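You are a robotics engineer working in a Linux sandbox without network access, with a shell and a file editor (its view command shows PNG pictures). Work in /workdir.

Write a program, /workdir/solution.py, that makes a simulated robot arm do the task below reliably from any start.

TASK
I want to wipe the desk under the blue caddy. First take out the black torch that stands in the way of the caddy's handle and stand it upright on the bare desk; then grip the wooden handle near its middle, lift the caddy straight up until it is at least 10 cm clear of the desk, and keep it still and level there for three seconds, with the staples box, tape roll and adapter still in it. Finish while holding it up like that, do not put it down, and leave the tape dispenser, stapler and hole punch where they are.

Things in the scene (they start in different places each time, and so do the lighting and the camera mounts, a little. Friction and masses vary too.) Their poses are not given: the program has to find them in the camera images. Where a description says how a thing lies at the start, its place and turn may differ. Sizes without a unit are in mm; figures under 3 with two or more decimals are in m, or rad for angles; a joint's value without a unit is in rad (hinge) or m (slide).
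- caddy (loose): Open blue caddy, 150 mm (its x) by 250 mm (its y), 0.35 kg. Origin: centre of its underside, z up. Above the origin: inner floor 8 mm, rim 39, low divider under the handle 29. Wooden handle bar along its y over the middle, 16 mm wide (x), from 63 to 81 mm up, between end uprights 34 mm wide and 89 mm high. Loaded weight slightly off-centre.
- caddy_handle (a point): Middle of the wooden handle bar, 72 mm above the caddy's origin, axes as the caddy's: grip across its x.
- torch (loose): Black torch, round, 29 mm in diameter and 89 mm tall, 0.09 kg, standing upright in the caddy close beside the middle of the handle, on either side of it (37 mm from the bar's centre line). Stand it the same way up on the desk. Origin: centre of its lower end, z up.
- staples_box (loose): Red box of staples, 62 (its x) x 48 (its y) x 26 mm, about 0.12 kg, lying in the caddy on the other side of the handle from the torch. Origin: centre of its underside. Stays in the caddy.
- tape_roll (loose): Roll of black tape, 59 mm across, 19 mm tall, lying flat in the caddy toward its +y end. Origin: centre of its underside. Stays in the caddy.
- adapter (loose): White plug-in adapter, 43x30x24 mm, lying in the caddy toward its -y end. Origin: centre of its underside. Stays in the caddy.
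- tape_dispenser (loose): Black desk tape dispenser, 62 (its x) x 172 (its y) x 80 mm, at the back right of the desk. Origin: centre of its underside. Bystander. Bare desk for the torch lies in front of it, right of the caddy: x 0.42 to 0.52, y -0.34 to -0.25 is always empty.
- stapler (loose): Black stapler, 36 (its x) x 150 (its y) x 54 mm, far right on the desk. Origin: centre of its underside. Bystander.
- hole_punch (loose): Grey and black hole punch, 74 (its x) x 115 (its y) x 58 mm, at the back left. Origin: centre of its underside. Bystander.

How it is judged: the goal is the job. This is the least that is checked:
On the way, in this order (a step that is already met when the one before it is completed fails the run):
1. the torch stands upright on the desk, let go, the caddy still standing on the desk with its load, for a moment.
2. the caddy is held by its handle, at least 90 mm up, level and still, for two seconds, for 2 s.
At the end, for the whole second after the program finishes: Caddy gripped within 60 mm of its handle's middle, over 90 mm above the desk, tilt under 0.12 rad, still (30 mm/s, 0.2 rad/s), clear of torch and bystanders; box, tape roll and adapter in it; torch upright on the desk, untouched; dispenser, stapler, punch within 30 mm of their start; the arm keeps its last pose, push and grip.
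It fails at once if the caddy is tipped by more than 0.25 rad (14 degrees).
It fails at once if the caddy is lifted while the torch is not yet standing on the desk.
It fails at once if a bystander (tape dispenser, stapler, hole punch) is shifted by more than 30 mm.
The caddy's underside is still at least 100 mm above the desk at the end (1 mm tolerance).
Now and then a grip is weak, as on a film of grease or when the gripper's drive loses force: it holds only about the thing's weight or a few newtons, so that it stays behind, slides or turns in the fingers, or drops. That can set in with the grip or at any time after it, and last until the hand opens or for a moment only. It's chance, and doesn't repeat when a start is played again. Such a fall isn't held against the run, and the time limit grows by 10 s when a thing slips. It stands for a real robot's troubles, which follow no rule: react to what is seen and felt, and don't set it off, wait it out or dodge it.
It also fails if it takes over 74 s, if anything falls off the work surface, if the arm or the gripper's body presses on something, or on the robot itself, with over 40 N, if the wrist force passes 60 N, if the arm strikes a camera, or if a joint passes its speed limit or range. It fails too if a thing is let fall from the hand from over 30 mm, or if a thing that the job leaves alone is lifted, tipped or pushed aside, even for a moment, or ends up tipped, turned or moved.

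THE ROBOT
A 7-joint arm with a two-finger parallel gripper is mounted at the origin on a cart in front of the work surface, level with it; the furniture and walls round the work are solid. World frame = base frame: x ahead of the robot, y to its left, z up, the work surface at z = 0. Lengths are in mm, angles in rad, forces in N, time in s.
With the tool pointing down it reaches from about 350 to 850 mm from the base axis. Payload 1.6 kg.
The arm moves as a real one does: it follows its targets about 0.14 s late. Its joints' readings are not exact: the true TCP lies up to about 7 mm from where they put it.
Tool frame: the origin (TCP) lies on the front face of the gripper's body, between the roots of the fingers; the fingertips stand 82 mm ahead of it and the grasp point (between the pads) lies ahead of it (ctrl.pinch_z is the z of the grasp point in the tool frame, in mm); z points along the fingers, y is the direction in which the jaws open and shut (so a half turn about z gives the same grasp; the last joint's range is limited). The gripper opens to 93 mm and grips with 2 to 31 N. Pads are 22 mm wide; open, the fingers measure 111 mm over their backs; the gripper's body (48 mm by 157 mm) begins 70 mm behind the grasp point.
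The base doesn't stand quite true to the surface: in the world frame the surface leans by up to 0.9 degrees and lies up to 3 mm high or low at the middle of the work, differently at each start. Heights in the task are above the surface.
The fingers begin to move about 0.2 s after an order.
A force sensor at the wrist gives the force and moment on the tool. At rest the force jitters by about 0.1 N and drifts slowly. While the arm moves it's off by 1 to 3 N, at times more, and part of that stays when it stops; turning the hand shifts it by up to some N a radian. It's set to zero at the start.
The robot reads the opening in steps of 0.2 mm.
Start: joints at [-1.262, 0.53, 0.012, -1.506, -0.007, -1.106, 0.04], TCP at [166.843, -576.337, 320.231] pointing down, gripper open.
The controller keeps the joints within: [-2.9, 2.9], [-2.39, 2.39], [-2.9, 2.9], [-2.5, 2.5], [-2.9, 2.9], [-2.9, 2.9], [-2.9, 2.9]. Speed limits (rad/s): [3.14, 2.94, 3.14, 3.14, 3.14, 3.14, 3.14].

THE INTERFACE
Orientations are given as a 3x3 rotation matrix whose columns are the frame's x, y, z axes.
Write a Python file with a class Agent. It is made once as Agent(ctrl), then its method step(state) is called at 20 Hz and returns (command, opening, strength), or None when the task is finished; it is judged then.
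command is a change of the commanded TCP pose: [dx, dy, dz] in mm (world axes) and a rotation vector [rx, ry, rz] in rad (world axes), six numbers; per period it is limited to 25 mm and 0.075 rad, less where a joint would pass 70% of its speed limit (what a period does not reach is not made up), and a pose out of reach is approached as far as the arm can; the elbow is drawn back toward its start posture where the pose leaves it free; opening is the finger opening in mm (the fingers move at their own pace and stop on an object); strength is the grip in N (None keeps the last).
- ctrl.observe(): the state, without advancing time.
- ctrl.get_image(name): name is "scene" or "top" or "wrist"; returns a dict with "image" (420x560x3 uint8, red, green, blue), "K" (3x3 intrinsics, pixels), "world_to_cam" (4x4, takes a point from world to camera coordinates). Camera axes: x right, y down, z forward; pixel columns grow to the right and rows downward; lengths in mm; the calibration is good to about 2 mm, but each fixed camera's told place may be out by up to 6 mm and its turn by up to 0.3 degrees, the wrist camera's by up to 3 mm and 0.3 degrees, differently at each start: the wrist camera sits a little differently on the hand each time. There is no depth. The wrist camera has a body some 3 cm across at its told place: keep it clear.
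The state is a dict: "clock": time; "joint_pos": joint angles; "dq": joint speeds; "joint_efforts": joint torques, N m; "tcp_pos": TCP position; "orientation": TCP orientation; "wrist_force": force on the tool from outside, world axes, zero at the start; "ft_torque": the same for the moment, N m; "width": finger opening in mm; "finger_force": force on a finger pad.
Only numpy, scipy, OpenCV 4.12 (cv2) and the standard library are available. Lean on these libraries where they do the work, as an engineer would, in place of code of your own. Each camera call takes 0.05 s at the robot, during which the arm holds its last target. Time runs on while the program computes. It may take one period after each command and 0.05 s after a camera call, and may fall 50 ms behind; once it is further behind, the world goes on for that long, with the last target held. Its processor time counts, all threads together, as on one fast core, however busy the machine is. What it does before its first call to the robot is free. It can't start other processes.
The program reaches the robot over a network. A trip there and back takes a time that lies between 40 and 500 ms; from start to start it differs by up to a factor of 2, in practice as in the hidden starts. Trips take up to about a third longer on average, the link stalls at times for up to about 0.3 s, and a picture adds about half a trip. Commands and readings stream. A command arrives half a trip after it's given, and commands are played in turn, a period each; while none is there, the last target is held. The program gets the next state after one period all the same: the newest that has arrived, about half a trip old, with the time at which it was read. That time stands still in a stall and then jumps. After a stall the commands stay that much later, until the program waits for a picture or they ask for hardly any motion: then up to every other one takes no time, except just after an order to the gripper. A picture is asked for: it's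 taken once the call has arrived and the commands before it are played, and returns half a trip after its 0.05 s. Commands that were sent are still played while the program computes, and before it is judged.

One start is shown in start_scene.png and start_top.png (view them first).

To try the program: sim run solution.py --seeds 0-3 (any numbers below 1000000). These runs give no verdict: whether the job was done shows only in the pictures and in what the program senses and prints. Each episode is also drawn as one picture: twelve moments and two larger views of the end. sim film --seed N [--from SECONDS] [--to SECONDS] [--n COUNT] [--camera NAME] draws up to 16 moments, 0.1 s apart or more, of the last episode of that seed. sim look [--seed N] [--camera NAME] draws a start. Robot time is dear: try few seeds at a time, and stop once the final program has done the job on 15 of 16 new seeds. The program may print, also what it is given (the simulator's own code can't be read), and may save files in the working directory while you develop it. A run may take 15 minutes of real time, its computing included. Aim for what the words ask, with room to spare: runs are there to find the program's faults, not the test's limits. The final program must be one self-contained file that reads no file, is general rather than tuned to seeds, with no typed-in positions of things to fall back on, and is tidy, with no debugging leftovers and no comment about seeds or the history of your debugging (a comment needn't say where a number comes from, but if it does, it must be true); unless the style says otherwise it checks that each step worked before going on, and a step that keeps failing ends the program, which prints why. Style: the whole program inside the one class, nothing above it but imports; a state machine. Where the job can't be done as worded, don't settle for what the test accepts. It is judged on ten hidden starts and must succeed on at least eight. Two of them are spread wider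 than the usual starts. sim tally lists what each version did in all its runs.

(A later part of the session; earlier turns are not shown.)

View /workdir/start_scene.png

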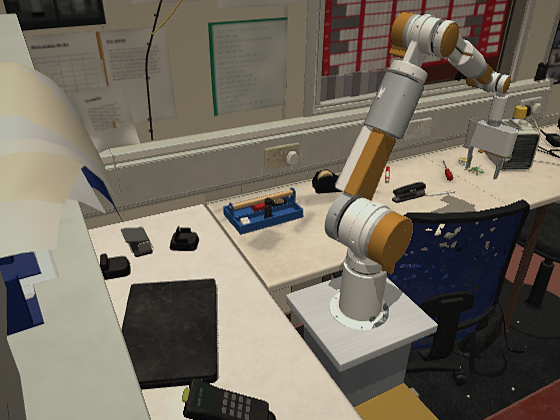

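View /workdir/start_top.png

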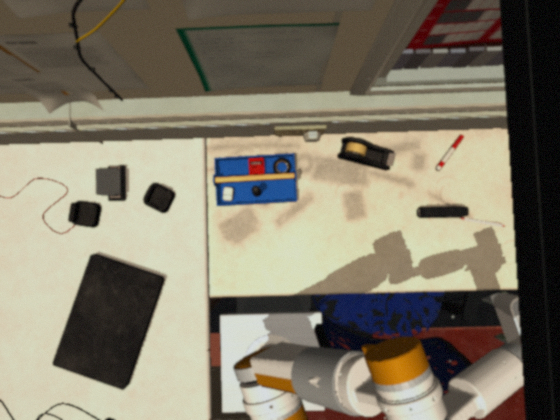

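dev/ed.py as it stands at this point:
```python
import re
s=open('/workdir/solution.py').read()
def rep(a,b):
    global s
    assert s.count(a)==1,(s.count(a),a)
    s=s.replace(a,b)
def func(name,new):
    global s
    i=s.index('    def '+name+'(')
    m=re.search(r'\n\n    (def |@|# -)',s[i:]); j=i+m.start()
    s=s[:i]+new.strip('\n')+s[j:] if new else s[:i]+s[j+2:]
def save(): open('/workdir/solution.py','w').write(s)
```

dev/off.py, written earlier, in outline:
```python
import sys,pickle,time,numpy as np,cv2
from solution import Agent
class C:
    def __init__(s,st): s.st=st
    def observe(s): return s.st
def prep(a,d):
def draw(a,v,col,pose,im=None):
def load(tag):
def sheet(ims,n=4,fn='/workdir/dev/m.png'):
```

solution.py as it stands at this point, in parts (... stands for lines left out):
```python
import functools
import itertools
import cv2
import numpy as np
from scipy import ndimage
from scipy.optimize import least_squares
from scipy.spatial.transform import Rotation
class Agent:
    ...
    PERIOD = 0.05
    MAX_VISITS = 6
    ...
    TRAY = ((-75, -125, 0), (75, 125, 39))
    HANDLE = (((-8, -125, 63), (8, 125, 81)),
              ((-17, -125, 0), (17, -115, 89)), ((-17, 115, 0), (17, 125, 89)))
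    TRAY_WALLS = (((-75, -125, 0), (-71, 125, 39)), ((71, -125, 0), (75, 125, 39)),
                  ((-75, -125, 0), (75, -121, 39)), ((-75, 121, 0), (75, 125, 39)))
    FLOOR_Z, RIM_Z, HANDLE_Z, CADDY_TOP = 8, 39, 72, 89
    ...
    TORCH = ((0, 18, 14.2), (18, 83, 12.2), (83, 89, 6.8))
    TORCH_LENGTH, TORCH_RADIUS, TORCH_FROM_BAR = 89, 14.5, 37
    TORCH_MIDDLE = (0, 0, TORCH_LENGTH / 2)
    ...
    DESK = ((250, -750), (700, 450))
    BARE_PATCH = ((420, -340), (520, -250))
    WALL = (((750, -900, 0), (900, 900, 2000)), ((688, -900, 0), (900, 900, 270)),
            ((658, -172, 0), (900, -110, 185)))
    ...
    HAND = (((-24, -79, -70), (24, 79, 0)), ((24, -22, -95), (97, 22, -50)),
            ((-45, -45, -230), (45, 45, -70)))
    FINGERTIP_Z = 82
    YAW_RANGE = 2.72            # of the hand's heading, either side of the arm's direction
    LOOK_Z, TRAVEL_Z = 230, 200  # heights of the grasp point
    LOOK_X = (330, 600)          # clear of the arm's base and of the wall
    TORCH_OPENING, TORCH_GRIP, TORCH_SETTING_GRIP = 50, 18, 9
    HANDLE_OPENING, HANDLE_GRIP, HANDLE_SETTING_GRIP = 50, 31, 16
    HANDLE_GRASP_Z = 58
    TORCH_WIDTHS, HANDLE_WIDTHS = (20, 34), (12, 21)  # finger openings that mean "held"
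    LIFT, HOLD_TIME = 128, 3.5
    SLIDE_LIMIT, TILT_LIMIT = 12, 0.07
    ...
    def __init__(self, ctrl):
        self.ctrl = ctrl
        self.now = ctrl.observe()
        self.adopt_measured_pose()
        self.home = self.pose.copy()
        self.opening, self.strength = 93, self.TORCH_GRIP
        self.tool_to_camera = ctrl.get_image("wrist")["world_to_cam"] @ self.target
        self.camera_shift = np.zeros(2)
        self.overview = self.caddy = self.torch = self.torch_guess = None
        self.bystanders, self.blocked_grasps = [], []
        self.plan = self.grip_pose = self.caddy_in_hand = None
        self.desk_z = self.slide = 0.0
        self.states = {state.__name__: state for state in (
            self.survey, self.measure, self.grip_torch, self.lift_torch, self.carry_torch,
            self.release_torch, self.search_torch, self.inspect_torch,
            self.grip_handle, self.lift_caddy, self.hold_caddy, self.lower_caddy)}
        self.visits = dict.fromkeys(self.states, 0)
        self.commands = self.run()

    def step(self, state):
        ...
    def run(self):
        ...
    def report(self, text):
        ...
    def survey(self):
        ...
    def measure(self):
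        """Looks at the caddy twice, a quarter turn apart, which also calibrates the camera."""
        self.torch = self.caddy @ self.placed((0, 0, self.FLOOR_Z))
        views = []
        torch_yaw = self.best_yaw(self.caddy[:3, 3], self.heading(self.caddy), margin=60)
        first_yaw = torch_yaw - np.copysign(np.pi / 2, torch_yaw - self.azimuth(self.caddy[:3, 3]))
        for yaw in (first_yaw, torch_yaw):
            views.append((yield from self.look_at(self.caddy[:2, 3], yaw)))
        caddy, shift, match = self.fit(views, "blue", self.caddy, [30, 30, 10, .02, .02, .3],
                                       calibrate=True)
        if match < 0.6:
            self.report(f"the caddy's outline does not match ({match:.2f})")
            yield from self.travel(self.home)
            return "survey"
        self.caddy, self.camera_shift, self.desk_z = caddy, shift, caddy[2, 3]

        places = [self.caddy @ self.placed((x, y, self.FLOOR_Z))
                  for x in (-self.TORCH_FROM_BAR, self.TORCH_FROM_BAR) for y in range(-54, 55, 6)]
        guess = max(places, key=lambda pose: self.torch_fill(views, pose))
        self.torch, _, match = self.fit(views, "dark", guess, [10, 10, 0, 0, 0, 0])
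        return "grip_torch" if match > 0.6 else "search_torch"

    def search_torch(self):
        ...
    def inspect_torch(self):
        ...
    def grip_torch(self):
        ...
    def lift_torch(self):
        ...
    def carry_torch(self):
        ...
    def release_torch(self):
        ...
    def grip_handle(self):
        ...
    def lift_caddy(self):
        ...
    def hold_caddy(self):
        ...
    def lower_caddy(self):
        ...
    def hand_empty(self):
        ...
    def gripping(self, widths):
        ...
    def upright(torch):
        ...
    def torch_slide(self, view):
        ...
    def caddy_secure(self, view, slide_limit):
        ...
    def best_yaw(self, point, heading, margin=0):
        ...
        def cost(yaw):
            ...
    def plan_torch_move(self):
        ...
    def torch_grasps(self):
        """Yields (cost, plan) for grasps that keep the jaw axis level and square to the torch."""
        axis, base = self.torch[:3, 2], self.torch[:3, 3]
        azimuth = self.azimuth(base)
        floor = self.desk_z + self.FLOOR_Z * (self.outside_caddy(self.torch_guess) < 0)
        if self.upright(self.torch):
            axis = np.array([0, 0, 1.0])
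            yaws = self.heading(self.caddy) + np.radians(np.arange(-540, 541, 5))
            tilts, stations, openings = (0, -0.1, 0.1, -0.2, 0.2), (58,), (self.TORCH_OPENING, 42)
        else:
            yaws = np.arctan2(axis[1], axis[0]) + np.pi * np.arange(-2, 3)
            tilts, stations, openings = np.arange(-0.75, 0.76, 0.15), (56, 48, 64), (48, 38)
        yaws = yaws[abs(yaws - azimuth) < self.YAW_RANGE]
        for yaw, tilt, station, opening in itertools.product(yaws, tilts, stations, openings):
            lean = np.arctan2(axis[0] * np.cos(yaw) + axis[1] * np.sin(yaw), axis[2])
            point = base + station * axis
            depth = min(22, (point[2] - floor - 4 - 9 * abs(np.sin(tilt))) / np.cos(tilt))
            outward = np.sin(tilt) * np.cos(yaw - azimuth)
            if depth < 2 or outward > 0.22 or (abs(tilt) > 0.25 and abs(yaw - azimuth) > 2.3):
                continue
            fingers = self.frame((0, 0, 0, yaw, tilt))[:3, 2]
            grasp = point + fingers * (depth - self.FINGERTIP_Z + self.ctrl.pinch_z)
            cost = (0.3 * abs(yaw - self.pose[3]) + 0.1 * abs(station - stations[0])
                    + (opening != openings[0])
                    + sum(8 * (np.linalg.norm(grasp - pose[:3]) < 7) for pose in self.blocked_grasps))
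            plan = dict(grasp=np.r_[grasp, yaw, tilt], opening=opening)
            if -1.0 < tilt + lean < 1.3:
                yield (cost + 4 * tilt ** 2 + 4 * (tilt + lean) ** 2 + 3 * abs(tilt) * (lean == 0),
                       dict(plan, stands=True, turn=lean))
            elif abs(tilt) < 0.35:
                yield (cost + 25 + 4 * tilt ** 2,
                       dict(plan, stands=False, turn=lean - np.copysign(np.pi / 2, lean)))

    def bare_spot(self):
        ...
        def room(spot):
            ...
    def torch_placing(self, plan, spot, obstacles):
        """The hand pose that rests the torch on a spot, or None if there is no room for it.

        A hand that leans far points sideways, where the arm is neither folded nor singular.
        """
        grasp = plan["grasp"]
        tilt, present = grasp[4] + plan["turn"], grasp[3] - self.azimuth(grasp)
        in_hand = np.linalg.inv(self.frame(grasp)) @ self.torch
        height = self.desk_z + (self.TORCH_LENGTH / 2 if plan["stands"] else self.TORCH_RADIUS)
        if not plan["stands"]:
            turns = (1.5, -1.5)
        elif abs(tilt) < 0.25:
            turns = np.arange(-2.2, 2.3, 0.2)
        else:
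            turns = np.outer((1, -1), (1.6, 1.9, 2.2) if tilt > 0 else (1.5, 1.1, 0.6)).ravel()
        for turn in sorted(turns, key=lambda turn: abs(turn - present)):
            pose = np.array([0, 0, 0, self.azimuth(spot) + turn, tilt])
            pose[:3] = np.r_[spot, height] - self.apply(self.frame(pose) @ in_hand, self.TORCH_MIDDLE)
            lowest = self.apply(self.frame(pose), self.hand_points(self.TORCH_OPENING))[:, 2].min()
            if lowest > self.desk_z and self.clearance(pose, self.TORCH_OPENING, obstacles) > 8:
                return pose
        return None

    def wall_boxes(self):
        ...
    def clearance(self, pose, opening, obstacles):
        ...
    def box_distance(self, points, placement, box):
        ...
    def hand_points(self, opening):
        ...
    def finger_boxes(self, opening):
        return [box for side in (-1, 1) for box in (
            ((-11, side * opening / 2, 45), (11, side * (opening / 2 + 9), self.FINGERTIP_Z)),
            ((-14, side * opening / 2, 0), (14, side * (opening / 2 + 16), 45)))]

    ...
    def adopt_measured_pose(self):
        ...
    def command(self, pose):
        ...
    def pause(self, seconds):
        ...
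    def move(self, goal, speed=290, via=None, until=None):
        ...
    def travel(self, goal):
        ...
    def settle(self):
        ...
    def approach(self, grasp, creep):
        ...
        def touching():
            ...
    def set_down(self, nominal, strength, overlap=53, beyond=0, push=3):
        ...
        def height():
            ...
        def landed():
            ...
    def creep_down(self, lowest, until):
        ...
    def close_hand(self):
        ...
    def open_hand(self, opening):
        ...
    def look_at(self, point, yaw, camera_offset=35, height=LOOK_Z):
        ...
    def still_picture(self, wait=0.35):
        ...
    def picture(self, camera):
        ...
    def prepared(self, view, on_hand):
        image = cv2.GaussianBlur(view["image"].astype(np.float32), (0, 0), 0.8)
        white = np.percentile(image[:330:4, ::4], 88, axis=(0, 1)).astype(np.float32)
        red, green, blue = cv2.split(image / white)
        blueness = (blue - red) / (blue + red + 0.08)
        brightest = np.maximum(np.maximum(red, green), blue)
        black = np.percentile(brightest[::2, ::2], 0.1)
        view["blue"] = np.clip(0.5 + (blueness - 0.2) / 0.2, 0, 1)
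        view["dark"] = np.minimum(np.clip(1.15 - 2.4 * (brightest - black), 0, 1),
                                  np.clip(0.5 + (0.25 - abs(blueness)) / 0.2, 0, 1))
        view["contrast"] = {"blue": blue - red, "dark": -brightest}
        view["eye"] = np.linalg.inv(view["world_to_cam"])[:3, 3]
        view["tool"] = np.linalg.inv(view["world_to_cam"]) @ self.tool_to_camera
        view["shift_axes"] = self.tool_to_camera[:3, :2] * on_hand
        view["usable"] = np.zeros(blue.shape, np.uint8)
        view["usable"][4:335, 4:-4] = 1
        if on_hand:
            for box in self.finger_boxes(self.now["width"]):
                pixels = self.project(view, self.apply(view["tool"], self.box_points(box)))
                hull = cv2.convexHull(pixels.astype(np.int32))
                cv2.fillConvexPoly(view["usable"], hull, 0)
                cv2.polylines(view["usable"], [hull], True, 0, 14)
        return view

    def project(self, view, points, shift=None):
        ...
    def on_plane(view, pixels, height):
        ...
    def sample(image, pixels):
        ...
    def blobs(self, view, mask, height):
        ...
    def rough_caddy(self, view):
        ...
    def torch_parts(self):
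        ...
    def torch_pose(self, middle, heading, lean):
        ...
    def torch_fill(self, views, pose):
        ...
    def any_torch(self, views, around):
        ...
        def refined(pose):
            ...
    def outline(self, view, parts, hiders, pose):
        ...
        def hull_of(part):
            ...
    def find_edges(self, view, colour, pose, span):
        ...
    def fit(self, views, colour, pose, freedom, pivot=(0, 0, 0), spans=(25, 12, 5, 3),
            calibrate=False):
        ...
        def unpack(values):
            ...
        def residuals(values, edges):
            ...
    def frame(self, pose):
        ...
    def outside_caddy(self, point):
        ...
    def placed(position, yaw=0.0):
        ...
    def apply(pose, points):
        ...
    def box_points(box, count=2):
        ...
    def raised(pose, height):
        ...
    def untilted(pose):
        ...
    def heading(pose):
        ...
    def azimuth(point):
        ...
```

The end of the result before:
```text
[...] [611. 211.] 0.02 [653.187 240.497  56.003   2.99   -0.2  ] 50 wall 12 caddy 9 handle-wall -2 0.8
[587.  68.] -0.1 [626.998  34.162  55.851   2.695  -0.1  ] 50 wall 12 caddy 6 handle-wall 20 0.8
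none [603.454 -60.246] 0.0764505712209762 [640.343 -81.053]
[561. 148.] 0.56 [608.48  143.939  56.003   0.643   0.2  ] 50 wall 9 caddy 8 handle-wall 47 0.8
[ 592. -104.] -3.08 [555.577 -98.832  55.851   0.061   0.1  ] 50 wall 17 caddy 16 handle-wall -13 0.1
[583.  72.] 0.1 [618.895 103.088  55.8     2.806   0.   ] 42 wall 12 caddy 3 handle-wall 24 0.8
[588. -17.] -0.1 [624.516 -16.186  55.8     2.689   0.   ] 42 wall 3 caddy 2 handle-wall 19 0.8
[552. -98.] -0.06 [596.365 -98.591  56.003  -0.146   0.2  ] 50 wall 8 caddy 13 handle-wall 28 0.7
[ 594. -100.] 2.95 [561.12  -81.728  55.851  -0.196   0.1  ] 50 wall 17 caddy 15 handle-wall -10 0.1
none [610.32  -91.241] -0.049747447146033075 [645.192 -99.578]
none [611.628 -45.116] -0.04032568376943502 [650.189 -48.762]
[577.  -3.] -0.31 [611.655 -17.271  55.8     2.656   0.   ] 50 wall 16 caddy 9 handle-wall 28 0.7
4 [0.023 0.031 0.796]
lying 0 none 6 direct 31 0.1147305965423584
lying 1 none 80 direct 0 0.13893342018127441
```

```bash
cd /workdir/dev; python3 - <<'E'
from ed import *
rep('''            ((-11, side * opening / 2, 45), (11, side * (opening / 2 + 9), self.FINGERTIP_Z)),
            ((-14, side * opening / 2, 0), (14, side * (opening / 2 + 16), 45)))]''','''            ((-11, side * opening / 2, 45), (11, side * (opening / 2 + 8), self.FINGERTIP_Z)),
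            ((-13, side * opening / 2, 0), (13, side * (opening / 2 + 10), 45)))]''')
rep('''            tilts, stations, openings = (0, -0.1, 0.1, -0.2, 0.2), (58,), (self.TORCH_OPENING, 42)
''','''            tilts, stations, openings = (0, -0.1, 0.1, -0.2, 0.2), (58,), (self.TORCH_OPENING, 42)
            asides = (0,)
''')
rep('''(56, 48, 64), (48, 38)
''','''(56, 48, 64), (48, 38)
            asides = (0, 4, -4, 8, -8, 12, -12) if in_caddy else (0,)  # it rolls to the middle
''')
rep('''        floor = self.desk_z + self.FLOOR_Z * (self.outside_caddy(self.torch_guess) < 0)
''','''        in_caddy = self.outside_caddy(self.torch_guess) < 0
        floor = self.desk_z + self.FLOOR_Z * in_caddy
''')
rep('''        for yaw, tilt, station, opening in itertools.product(yaws, tilts, stations, openings):
''','''        for yaw, tilt, station, opening, aside in itertools.product(
                yaws, tilts, stations, openings, asides):
''')
rep('''            fingers = self.frame((0, 0, 0, yaw, tilt))[:3, 2]
            grasp = point + fingers * (depth - self.FINGERTIP_Z + self.ctrl.pinch_z)
''','''            grasp = point + self.frame((0, 0, 0, yaw, tilt))[:3, :3] @ (
                0, aside, depth - self.FINGERTIP_Z + self.ctrl.pinch_z)
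''')
rep('+ (opening != openings[0])\n','+ (opening != openings[0]) + 0.4 * abs(aside)\n')
rep('cv2.polylines(view["usable"], [hull], True, 0, 14)','cv2.polylines(view["usable"], [hull], True, 0, 18)')
save()
E
python3 a.py | tail -3
python3 - <<'E'
import glob,pickle,numpy as np
np.set_printoptions(precision=2,suppress=True,linewidth=170)
for fn in sorted(glob.glob('r_*.pkl')):
    p,l,f=pickle.load(open(fn,'rb'))
    Q=np.array([s['joint_pos'] for s,*_ in l]); i=abs(Q[:,6]).argmax(); P=l[i][1]
    print(fn,Q[i],'turn %.2f'%(P[3]-np.arctan2(P[1],P[0])),'| q6max %.2f'%Q[:,5].max(),Q.min(0)[[3,4]],Q.max(0)[[2,4]])
E
```

```text
4 [0.024 0.029 0.835]
lying 0 none 6 direct 31 0.14272284507751465
lying 1 none 0 direct 34 0.9896214008331299
r_14162721.pkl [ 0.31  0.38 -0.09 -1.82  0.04 -0.94  1.45] turn -1.43 | q6max -0.52 [-2.12 -0.13] [0.38 0.15]
r_14162750.pkl [ 0.38  0.48 -0.1  -1.66  0.05 -1.    1.69] turn -1.69 | q6max -0.60 [-2.1  -0.17] [0.37 0.16]
r_14162751.pkl [-0.02  0.42  0.09 -1.76 -0.05 -0.97  1.54] turn -1.46 | q6max -0.61 [-1.94 -0.1 ] [0.26 0.11]
r_14372669.pkl [ 0.2   1.22 -0.44 -1.6  -0.63 -1.08  2.55] turn -1.62 | q6max -0.59 [-2.16 -0.65] [0.39 0.41]
r_14372674.pkl [ 0.21  1.15 -0.48 -1.69 -0.56 -0.98  2.49] turn -1.62 | q6max -0.58 [-2.06 -0.59] [0.36 0.78]
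r_14372717.pkl [ 0.15  0.56 -0.05 -1.74  0.03 -0.84  2.56] turn -2.40 | q6max -0.61 [-2.04 -0.1 ] [0.21 0.1 ]
r_14579390.pkl [ 0.15  0.6  -0.07 -1.67 -0.02 -0.95  2.58] turn -2.50 | q6max -0.57 [-2.04 -0.14] [0.31 0.1 ]
r_14580570.pkl [ 0.14  0.4  -0.02 -1.88  0.01 -0.86  1.77] turn -1.72 | q6max -0.46 [-2.12 -0.1 ] [0.41 0.14]
r_14581592.pkl [ 0.25  0.4   0.13 -1.88 -0.07 -0.87  1.84] turn -1.73 | q6max -0.51 [-2.13 -0.14] [0.41 0.2 ]
```

```bash
cd /workdir/dev; python3 - <<'E'
from ed import *
rep('(1.6, 1.9, 2.2) if tilt > 0','(1.6, 1.35, 1.85) if tilt > 0')
rep('(abs(tilt) > 0.25 and abs(yaw - azimuth) > 2.3)','(abs(tilt) > 0.25 and abs(yaw - azimuth) + max(tilt, 0) > 2.3)')
save()
E
cat > drop3.py <<'E'

Logged=Agent
class Agent(Logged):
    """dev only: topples the torch once"""
    first=True
    def carry_torch(s):
        if not s.first: return (yield from super().carry_torch())
        s.first=False
        g=s.pose.copy()
        if MODE=='desk':
            g=np.array([450,-200,90,-0.5,-0.5]); yield from s.move(s.raised(g*[1,1,1,1,0],60)); yield from s.move(g)
        else:
            g[2]=s.desk_z+8+48+(55 if MODE=='along' else 40)
            if MODE=='along':
                g[3]+=-np.copysign(np.pi/2,g[3]); g[2]+=10; yield from s.move(g); g[4]=0.6
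            else: g[4]=0.3
            yield from s.move(g)
        s.opening=36; yield from s.pause(.8)
        return 'search_torch'
    def torch_grasps(s):
        for c,p in super().torch_grasps():
            if not(MODE=='desk' and s.visits['grip_torch']==2 and p['stands']): yield c,p
E
cd ..; for m in along:2 across:6 desk:3; do (cat solution.py dev/wrap.py dev/drop3.py; echo "MODE='${m%:*}'") > dev/td.py; sim run dev/td.py --seeds ${m#*:} | grep -v "fit blue"; done
```

```text
seed 2: ran (52.3 s, 0.3 s of it while the program computed)
  peaks (forces smoothed over 0.04 s; joint_speed as a share of its limit): {'wrist_N': 13.81, 'joint_speed': 0.6}
  printed:
    tag 15010972
      0.1 s  survey
      0.2 s  measure
            fit dark [510.55  21.46   5.28] [ 0.   -0.01  1.  ]  0.91
      5.4 s  grip_torch
            plan [510.55  21.46  53.08  -1.26   0.  ] [ 470.06 -274.5    45.55   -1.73    0.  ] 50 True 56
      9.0 s  lift_torch
            slide -1.5 28.517999999999997 18.0
     10.1 s  carry_torch
     13.3 s  search_torch
     17.4 s  inspect_torch
            any (array([512.1 ,   6.48,   7.64]), array([-0.8 , -0.3 ,  0.52])) [np.float64(0.6), np.float64(0.48), np.float64(0.61), np.float64(0.74), np.float64(0.6)]
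     21.3 s  grip_torch
            plan [470.   -13.46  26.51   0.36   0.15] [ 463.03 -269.62   47.23   -1.13   -0.88] 48 True 145
     27.7 s  lift_torch
     29.6 s  carry_torch
            slide 1.5 28.712 17.8
     33.5 s  release_torch
            fit dark [ 469.2  -281.25   -8.27] [0. 0. 1.]  0.98
     38.7 s  grip_handle
     44.2 s  lift_caddy
     47.5 s  hold_caddy
     51.0 s  done: the caddy is held up, level and still
            end slide 0.1 z 127.7 Fz -6.8 ff 31.0 [ 0.   -0.01  1.  ]
seed 2 drawn, picture: /workdir/pics/film_13_2.png
1 run
seed 6: ran (48.57 s, 0.42 s of it while the program computed)
  peaks (forces smoothed over 0.04 s; joint_speed as a share of its limit): {'wrist_N': 18.78, 'joint_speed': 0.48}
  printed:
    tag 15077821
      0.1 s  survey
      0.2 s  measure
            fit dark [478.7  -19.94   9.92] [ 0.02 -0.01  1.  ]  0.97
      5.6 s  grip_torch
            plan [478.7  -19.94  57.72  -0.64   0.  ] [ 469.54 -294.36   50.35   -1.16    0.  ] 50 True 57
      9.0 s  lift_torch
            slide -1.0 28.517999999999997 18.0
     10.1 s  carry_torch
     11.2 s  search_torch
     14.8 s  inspect_torch
            any (array([492.55, -23.56,  16.08]), array([-0.29,  0.2 ,  0.94])) [np.float64(0.94), np.float64(0.96), np.float64(0.35), np.float64(0.97), np.float64(0.6)]
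     18.8 s  grip_torch
            plan [478.66 -13.94  50.8   -0.61   0.  ] [ 468.57 -291.71   40.99   -1.16   -0.36] 48 True 126
     25.0 s  lift_torch
     26.6 s  carry_torch
            slide 0.0 28.517999999999997 18.0
     29.4 s  release_torch
            fit dark [ 469.6  -292.93   -1.64] [0. 0. 1.]  0.96
     34.4 s  grip_handle
     40.4 s  lift_caddy
     43.5 s  hold_caddy
     47.2 s  done: the caddy is held up, level and still
            end slide 0.1 z 128.2 Fz -6.4 ff 31.0 [ 0.02 -0.    1.  ]
seed 6 drawn, picture: /workdir/pics/film_14_6.png
1 run
seed 3: ran (61.87 s, 0.6 s of it while the program computed)
  peaks (forces smoothed over 0.04 s; joint_speed as a share of its limit): {'wrist_N': 19.24, 'joint_speed': 0.6}
  printed:
    tag 15137113
      0.1 s  survey
      0.3 s  measure
            fit dark [542.86  93.96   5.73] [-0.01 -0.01  1.  ]  0.93
      5.5 s  grip_torch
            plan [542.86  93.96  53.53  -1.61   0.  ] [ 445.78 -275.13   44.99   -2.35    0.  ] 50 True 105
      8.9 s  lift_torch
            slide 0.0 28.517999999999997 18.0
     10.4 s  carry_torch
     13.0 s  search_torch
     16.3 s  inspect_torch
            any (array([ 446.09, -198.52,   11.68]), array([ 0.88, -0.48,  0.  ])) [np.float64(0.94), np.float64(0.93), np.float64(0.68), np.float64(0.69), np.float64(0.69)]
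     19.6 s  grip_torch
            plan [ 495.16 -225.5    12.98   -0.5     0.  ] [ 439.66 -285.19   12.98   -2.05   -0.  ] 48 False 84
     25.6 s  lift_torch
     26.9 s  carry_torch
            slide -13.0 28.517999999999997 18.0
     29.4 s  release_torch
     31.5 s  inspect_torch
            any (array([ 465.07, -235.31,   11.68]), array([-0.46, -0.89,  0.  ])) [np.float64(0.66), np.float64(0.96), np.float64(0.68), np.float64(0.66), np.float64(0.67)]
     34.2 s  grip_torch
            plan [ 437.34 -288.49   15.95   -2.05   -0.75] [ 446.39 -270.97   57.16   -1.9     0.82] 48 True 81
     39.2 s  lift_torch
     40.4 s  carry_torch
            slide -3.5 28.517999999999997 18.0
     43.3 s  release_torch
            fit dark [ 443.27 -277.23   -3.51] [0. 0. 1.]  0.9
     47.9 s  grip_handle
     53.7 s  lift_caddy
     56.9 s  hold_caddy
     60.5 s  done: the caddy is held up, level and still
            end slide 0.2 z 128.0 Fz -6.3 ff 31.0 [-0.01 -0.01  1.  ]
seed 3 drawn, picture: /workdir/pics/film_15_3.png
1 run
```

```bash
cd /workdir/dev; cat > a.py <<'E'
from off import *
ims=[]
for t in ['15010972','15077821','15137113']:
    a,V,l,f=load(t)
    idx=[i for i,v in enumerate(V) if v['cur']=='inspect_torch'][-1]
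    ims+=[(255*(V[i]['image'][...,::-1]/255.)**.7).astype(np.uint8) for i in (idx,idx+1,idx+3,idx+4)]
sheet(ims)
E
python3 a.py; sed -n 1,330p ../solution.py
```

View /workdir/dev/m.png

```text
import functools
import itertools

import cv2
import numpy as np
from scipy import ndimage
from scipy.optimize import least_squares
from scipy.spatial.transform import Rotation


class Agent:
    """Stands the torch on the bare desk, then lifts the caddy by its handle and holds it.

    A state machine: each state is a generator that yields robot commands and returns the name
    of the next state. Lengths are in mm, angles in rad. Things have 4x4 poses. A hand pose is
    [x, y, z, yaw, tilt]: the grasp point, the heading of the camera's side of the hand, and the
    turn about the jaw axis that swings the fingers toward that side. A box is (low, high) corners.
    """

    PERIOD = 0.05
    MAX_VISITS = 6

    # The caddy in its own frame.
    TRAY = ((-75, -125, 0), (75, 125, 39))
    HANDLE = (((-8, -125, 63), (8, 125, 81)),
              ((-17, -125, 0), (17, -115, 89)), ((-17, 115, 0), (17, 125, 89)))
    TRAY_WALLS = (((-75, -125, 0), (-71, 125, 39)), ((71, -125, 0), (75, 125, 39)),
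                  ((-75, -125, 0), (75, -121, 39)), ((-75, 121, 0), (75, 125, 39)))
    FLOOR_Z, RIM_Z, HANDLE_Z, CADDY_TOP = 8, 39, 72, 89

    # The torch as cylinders (from, to, radius) along its axis: head, barrel, tail button.
    TORCH = ((0, 18, 14.2), (18, 83, 12.2), (83, 89, 6.8))
    TORCH_LENGTH, TORCH_RADIUS, TORCH_FROM_BAR = 89, 14.5, 37
    TORCH_MIDDLE = (0, 0, TORCH_LENGTH / 2)

    # The room: the desk top, the patch that is always bare, and the wall with trunking and plug.
    DESK = ((250, -750), (700, 450))
    BARE_PATCH = ((420, -340), (520, -250))
    WALL = (((750, -900, 0), (900, 900, 2000)), ((688, -900, 0), (900, 900, 270)),
            ((658, -172, 0), (900, -110, 185)))

    # The hand in the tool frame: body, camera, wrist.
    HAND = (((-24, -79, -70), (24, 79, 0)), ((24, -22, -95), (97, 22, -50)),
            ((-45, -45, -230), (45, 45, -70)))
    FINGERTIP_Z = 82
    YAW_RANGE = 2.72            # of the hand's heading, either side of the arm's direction

    LOOK_Z, TRAVEL_Z = 230, 200  # heights of the grasp point
    LOOK_X = (330, 600)          # clear of the arm's base and of the wall
    TORCH_OPENING, TORCH_GRIP, TORCH_SETTING_GRIP = 50, 18, 9
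    HANDLE_OPENING, HANDLE_GRIP, HANDLE_SETTING_GRIP = 50, 31, 16
    HANDLE_GRASP_Z = 58
    TORCH_WIDTHS, HANDLE_WIDTHS = (20, 34), (12, 21)  # finger openings that mean "held"
    LIFT, HOLD_TIME = 128, 3.5
    SLIDE_LIMIT, TILT_LIMIT = 12, 0.07

    # ------------------------------------------------------------------ state machine

    def __init__(self, ctrl):
        self.ctrl = ctrl
        self.now = ctrl.observe()
        self.adopt_measured_pose()
        self.home = self.pose.copy()
        self.opening, self.strength = 93, self.TORCH_GRIP
        self.tool_to_camera = ctrl.get_image("wrist")["world_to_cam"] @ self.target
        self.camera_shift = np.zeros(2)
        self.overview = self.caddy = self.torch = self.torch_guess = None
        self.bystanders, self.blocked_grasps = [], []
        self.plan = self.grip_pose = self.caddy_in_hand = None
        self.desk_z = self.slide = 0.0
        self.states = {state.__name__: state for state in (
            self.survey, self.measure, self.grip_torch, self.lift_torch, self.carry_torch,
            self.release_torch, self.search_torch, self.inspect_torch,
            self.grip_handle, self.lift_caddy, self.hold_caddy, self.lower_caddy)}
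        self.visits = dict.fromkeys(self.states, 0)
        self.commands = self.run()

    def step(self, state):
        self.now = state
        return next(self.commands, None)

    def run(self):
        state = "survey"
        try:
            while state != "done":
                self.visits[state] += 1
                if self.visits[state] > self.MAX_VISITS:
                    raise RuntimeError("this step keeps failing")
                self.report(state)
                state = yield from self.states[state]()
            self.report("done: the caddy is held up, level and still")
        except RuntimeError as reason:
            self.report(f"gave up in {state}: {reason}")

    def report(self, text):
        print(f"{self.now['clock']:5.1f} s  {text}")

    # ------------------------------------------------------------------ states: finding things

    def survey(self):
        """Finds the caddy roughly, and the bystanders, from above."""
        self.overview = self.picture("top")
        self.caddy = self.rough_caddy(self.overview)
        if self.caddy is None:
            yield from self.pause(0.3)
            return "survey"
        self.bystanders = [
            (self.placed((*centre, 0), yaw), (np.r_[-size / 2, 0], np.r_[size / 2, 80]))
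            for centre, size, yaw in self.blobs(self.overview, self.overview["dark"] > 0.3, 40)
            if size.max() > 50 and self.outside_caddy(centre) > 0]
        return "measure"

    def measure(self):
        """Looks at the caddy twice, a quarter turn apart, which also calibrates the camera."""
        self.torch = self.caddy @ self.placed((0, 0, self.FLOOR_Z))
        views = []
        torch_yaw = self.best_yaw(self.caddy[:3, 3], self.heading(self.caddy), margin=60)
        first_yaw = torch_yaw - np.copysign(np.pi / 2, torch_yaw - self.azimuth(self.caddy[:3, 3]))
        for yaw in (first_yaw, torch_yaw):
            views.append((yield from self.look_at(self.caddy[:2, 3], yaw)))
        caddy, shift, match = self.fit(views, "blue", self.caddy, [30, 30, 10, .02, .02, .3],
                                       calibrate=True)
        if match < 0.6:
            self.report(f"the caddy's outline does not match ({match:.2f})")
            yield from self.travel(self.home)
            return "survey"
        self.caddy, self.camera_shift, self.desk_z = caddy, shift, caddy[2, 3]

        places = [self.caddy @ self.placed((x, y, self.FLOOR_Z))
                  for x in (-self.TORCH_FROM_BAR, self.TORCH_FROM_BAR) for y in range(-54, 55, 6)]
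        guess = max(places, key=lambda pose: self.torch_fill(views, pose))
        self.torch, _, match = self.fit(views, "dark", guess, [10, 10, 0, 0, 0, 0])
        return "grip_torch" if match > 0.6 else "search_torch"

    def search_torch(self):
        """Takes the arm out of the overhead camera's view and looks for the lost torch."""
        yield from self.open_hand(self.TORCH_OPENING)
        yield from self.travel(self.home)
        view = self.picture("top")
        before = ndimage.maximum_filter(self.overview["dark"], 3) > 0.2
        newly_dark = [(size.prod(), centre) for centre, size, _ in
                      self.blobs(view, (view["dark"] > 0.35) & ~before, self.TORCH_RADIUS)
                      if 8 < size.max() < 120]
        self.torch_guess = (max(newly_dark, key=lambda blob: blob[0])[1] if newly_dark
                            else self.torch_guess)
        if self.torch_guess is None:
            raise RuntimeError("the torch is nowhere to be seen")
        return "inspect_torch"

    def inspect_torch(self):
        """Measures how a torch stands or lies, from two sides."""
        views = []
        yaw = self.azimuth(self.torch_guess) - np.pi / 2
        for offset in (-5, 65):
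            views.append((yield from self.look_at(self.torch_guess, yaw, offset, self.TRAVEL_Z)))
        if self.outside_caddy(self.torch_guess) < 30:
            caddy, _, match = self.fit(views, "blue", self.caddy, [10, 10, 0, 0, 0, .1])
            self.caddy = caddy if match > 0.6 else self.caddy
        torch = self.any_torch(views, self.torch_guess)
        if torch is None:
            return "search_torch"
        self.torch = torch
        if self.upright(torch) and self.outside_caddy(torch[:2, 3]) > 50:
            return "grip_handle"
        return "grip_torch"

    # ------------------------------------------------------------------ states: the torch

    def grip_torch(self):
        self.torch_guess = self.apply(self.torch, self.TORCH_MIDDLE)[:2]
        self.plan = self.plan_torch_move()
        self.opening, self.strength = self.plan["opening"], self.TORCH_GRIP
        creep = 3 if self.upright(self.torch) else 12
        if not (yield from self.approach(self.plan["grasp"], creep)):
            self.report("touched something on the way down")
            self.blocked_grasps.append(self.plan["grasp"])
            return "inspect_torch"
        view = yield from self.close_hand()
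        if not self.gripping(self.TORCH_WIDTHS):
            self.report("no firm grip on the torch")
            yield from self.open_hand(self.plan["opening"])
            return "inspect_torch"
        self.plan["in_hand"] = np.linalg.inv(view["tool"]) @ self.torch
        return "lift_torch"

    def lift_torch(self):
        """Lifts the torch clear of the caddy; puts it back if it is not held firmly."""
        start, standing = self.pose.copy(), self.upright(self.torch)
        yield from self.move(self.raised(start, self.plan["lift"]), speed=110)
        view = yield from self.still_picture()
        self.slide = self.torch_slide(view) if standing else 0.0
        tolerated = 11 if self.visits["lift_torch"] < 3 else 25
        if self.gripping(self.TORCH_WIDTHS) and abs(self.slide) < tolerated:
            yield from self.move(self.raised(self.pose, self.slide * (self.slide > 6)), speed=110)
            return "carry_torch"
        self.report(f"the torch has slipped: {self.slide:.0f} mm, "
                    f"grip {self.now['finger_force']:.0f} N")
        yield from self.set_down(start, self.TORCH_SETTING_GRIP, overlap=53 if standing else 24)
        yield from self.open_hand(self.plan["opening"])
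        return "inspect_torch"

    def carry_torch(self):
        """Carries the torch over the caddy and down to just above the bare desk."""
        hover = self.raised(self.plan["place"], 35 if self.upright(self.torch) else 22)
        over = self.raised(hover, max(self.pose[2] - hover[2], 0))
        if self.upright(self.torch):
            way = np.linspace(self.pose, over, 21)
            near = [i for i, pose in enumerate(way) if self.outside_caddy(pose[:2]) < 35]
            yield from self.move(hover, speed=220, via=way[min(max(near, default=0) + 1, 19)])
        else:
            for goal in (self.untilted(self.pose), self.untilted(over), over, hover):
                yield from self.move(goal, speed=220)
        self.slide = self.torch_slide((yield from self.still_picture()))
        if self.hand_empty():
            self.report("the torch has dropped")
            return "search_torch"
        return "release_torch"

    def release_torch(self):
        """Sets the torch down, lets go, and checks that it stands."""
        yield from self.set_down(self.plan["place"], self.TORCH_SETTING_GRIP, beyond=14)
        self.torch_guess = self.apply(self.frame(self.pose) @ self.plan["in_hand"],
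                                      self.TORCH_MIDDLE)[:2]
        yield from self.open_hand(self.TORCH_OPENING)
        if not self.plan["stands"]:
            return "inspect_torch"
        view = yield from self.look_at(self.torch_guess, self.pose[3], 75, self.TRAVEL_Z)
        guess = self.placed((*self.torch_guess, self.desk_z))
        self.torch, _, match = self.fit([view], "dark", guess, [10, 10, 5, 0, 0, 0])
        return "grip_handle" if match > 0.75 else "inspect_torch"

    # ------------------------------------------------------------------ states: the caddy

    def grip_handle(self):
        self.opening, self.strength = self.HANDLE_OPENING, self.HANDLE_GRIP
        yaw = self.best_yaw(self.caddy[:3, 3], self.heading(self.caddy) + np.pi / 2)
        view = yield from self.look_at(self.caddy[:2, 3], yaw, 75)
        caddy, _, match = self.fit([view], "blue", self.caddy, [20, 20, 2, .005, .005, .2])
        if match < 0.6:
            self.report(f"the caddy is not where it was ({match:.2f})")
            yield from self.travel(self.home)
            rough = self.rough_caddy(self.picture("top"))
            self.caddy = self.caddy if rough is None else rough
            return "grip_handle"
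        self.caddy = caddy
        yaw += (self.heading(caddy) + np.pi - yaw) % np.pi - np.pi / 2
        self.grip_pose = np.r_[self.apply(caddy, (0, 0, self.HANDLE_GRASP_Z)), yaw, 0]
        if not (yield from self.approach(self.grip_pose, creep=3)):
            self.report("touched something on the way down")
            return "grip_handle"
        view = yield from self.close_hand()
        if not self.gripping(self.HANDLE_WIDTHS):
            self.report("no firm grip on the handle")
            yield from self.open_hand(self.HANDLE_OPENING)
            return "grip_handle"
        self.caddy, _, _ = self.fit([view], "blue", caddy, [5, 1, 5, .03, .01, .05])
        self.caddy_in_hand = np.linalg.inv(view["tool"]) @ self.caddy
        self.slide = 0.0
        return "lift_caddy"

    def lift_caddy(self):
        """Lifts the caddy just off the desk, checks the grip, then lifts it all the way.

        It goes straight up, but for the few millimetres it may need to miss the wall.
        """
        rim = self.apply(self.caddy, self.box_points(self.TRAY, 12))
        room = min(self.box_distance(rim, *wall) for wall in self.wall_boxes())
        for height, speed, slide_limit in ((20, 35, 4), (self.LIFT, 70, self.SLIDE_LIMIT)):
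            lifted = yield from self.move(self.raised(self.grip_pose, height), speed,
                                          until=lambda: not self.gripping(self.HANDLE_WIDTHS))
            if not (lifted and self.caddy_secure((yield from self.still_picture()), slide_limit)):
                return "lower_caddy"
            if height < self.LIFT and room < 8:
                self.grip_pose[0] -= 8 - room
                yield from self.move(self.raised(self.grip_pose, height), speed)
        return "hold_caddy"

    def hold_caddy(self):
        """Watches the caddy until it has hung level and still for long enough.

        One small slide that stops only restarts the count; a second calls for a fresh grip.
        """
        since, settled_at, slides = self.now["clock"], self.slide, int(self.slide > 1.5)
        while self.now["clock"] - since < self.HOLD_TIME:
            if not self.caddy_secure((yield from self.still_picture(0.1)), self.SLIDE_LIMIT):
                return "lower_caddy"
            if abs(self.slide - settled_at) > 1.5:
                self.report(f"the caddy has slid by {self.slide:.0f} mm")
                since, settled_at, slides = self.now["clock"], self.slide, slides + 1
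                if slides > 1:
                    return "lower_caddy"
        return "done"

    def lower_caddy(self):
        """After a slip: stands the caddy back on the desk, so as to take a fresh grip."""
        yield from self.set_down(self.grip_pose, self.HANDLE_SETTING_GRIP, overlap=35, push=5)
        yield from self.open_hand(self.HANDLE_OPENING)
        return "grip_handle"

    # ------------------------------------------------------------------ checks

    def hand_empty(self):
        return self.now["width"] < 8

    def gripping(self, widths):
        return (widths[0] < self.now["width"] < widths[1]
                and self.now["finger_force"] > 0.35 * self.strength)

    @staticmethod
    def upright(torch):
        return torch[2, 2] > np.cos(0.12)

    def torch_slide(self, view):
        """How much further the held torch's head sticks out than it should.

        It follows the dark along a few lines down the torch's side: a slide shows on all of
        them, a dark background only on some.
        """
        pose = view["tool"] @ self.plan["in_hand"]
        facing = self.azimuth(self.apply(np.linalg.inv(pose), view["eye"]))
        reach = np.arange(-20, 60, 0.5)
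        line = [(self.TORCH_RADIUS, 0, -length) for length in reach]
        slides = []
        for side in np.linspace(-0.7, 0.7, 5):
            points = self.apply(pose @ self.placed((0, 0, 0), facing + side), line)
            dark = ndimage.median_filter(self.sample(view["dark"], self.project(view, points)), 9)
            slides.append(reach[np.argmin(np.r_[dark[:-1] > max(0.62 * dark[0], 0.35), False])])
        return min(slides, key=abs)

    def caddy_secure(self, view, slide_limit):
```

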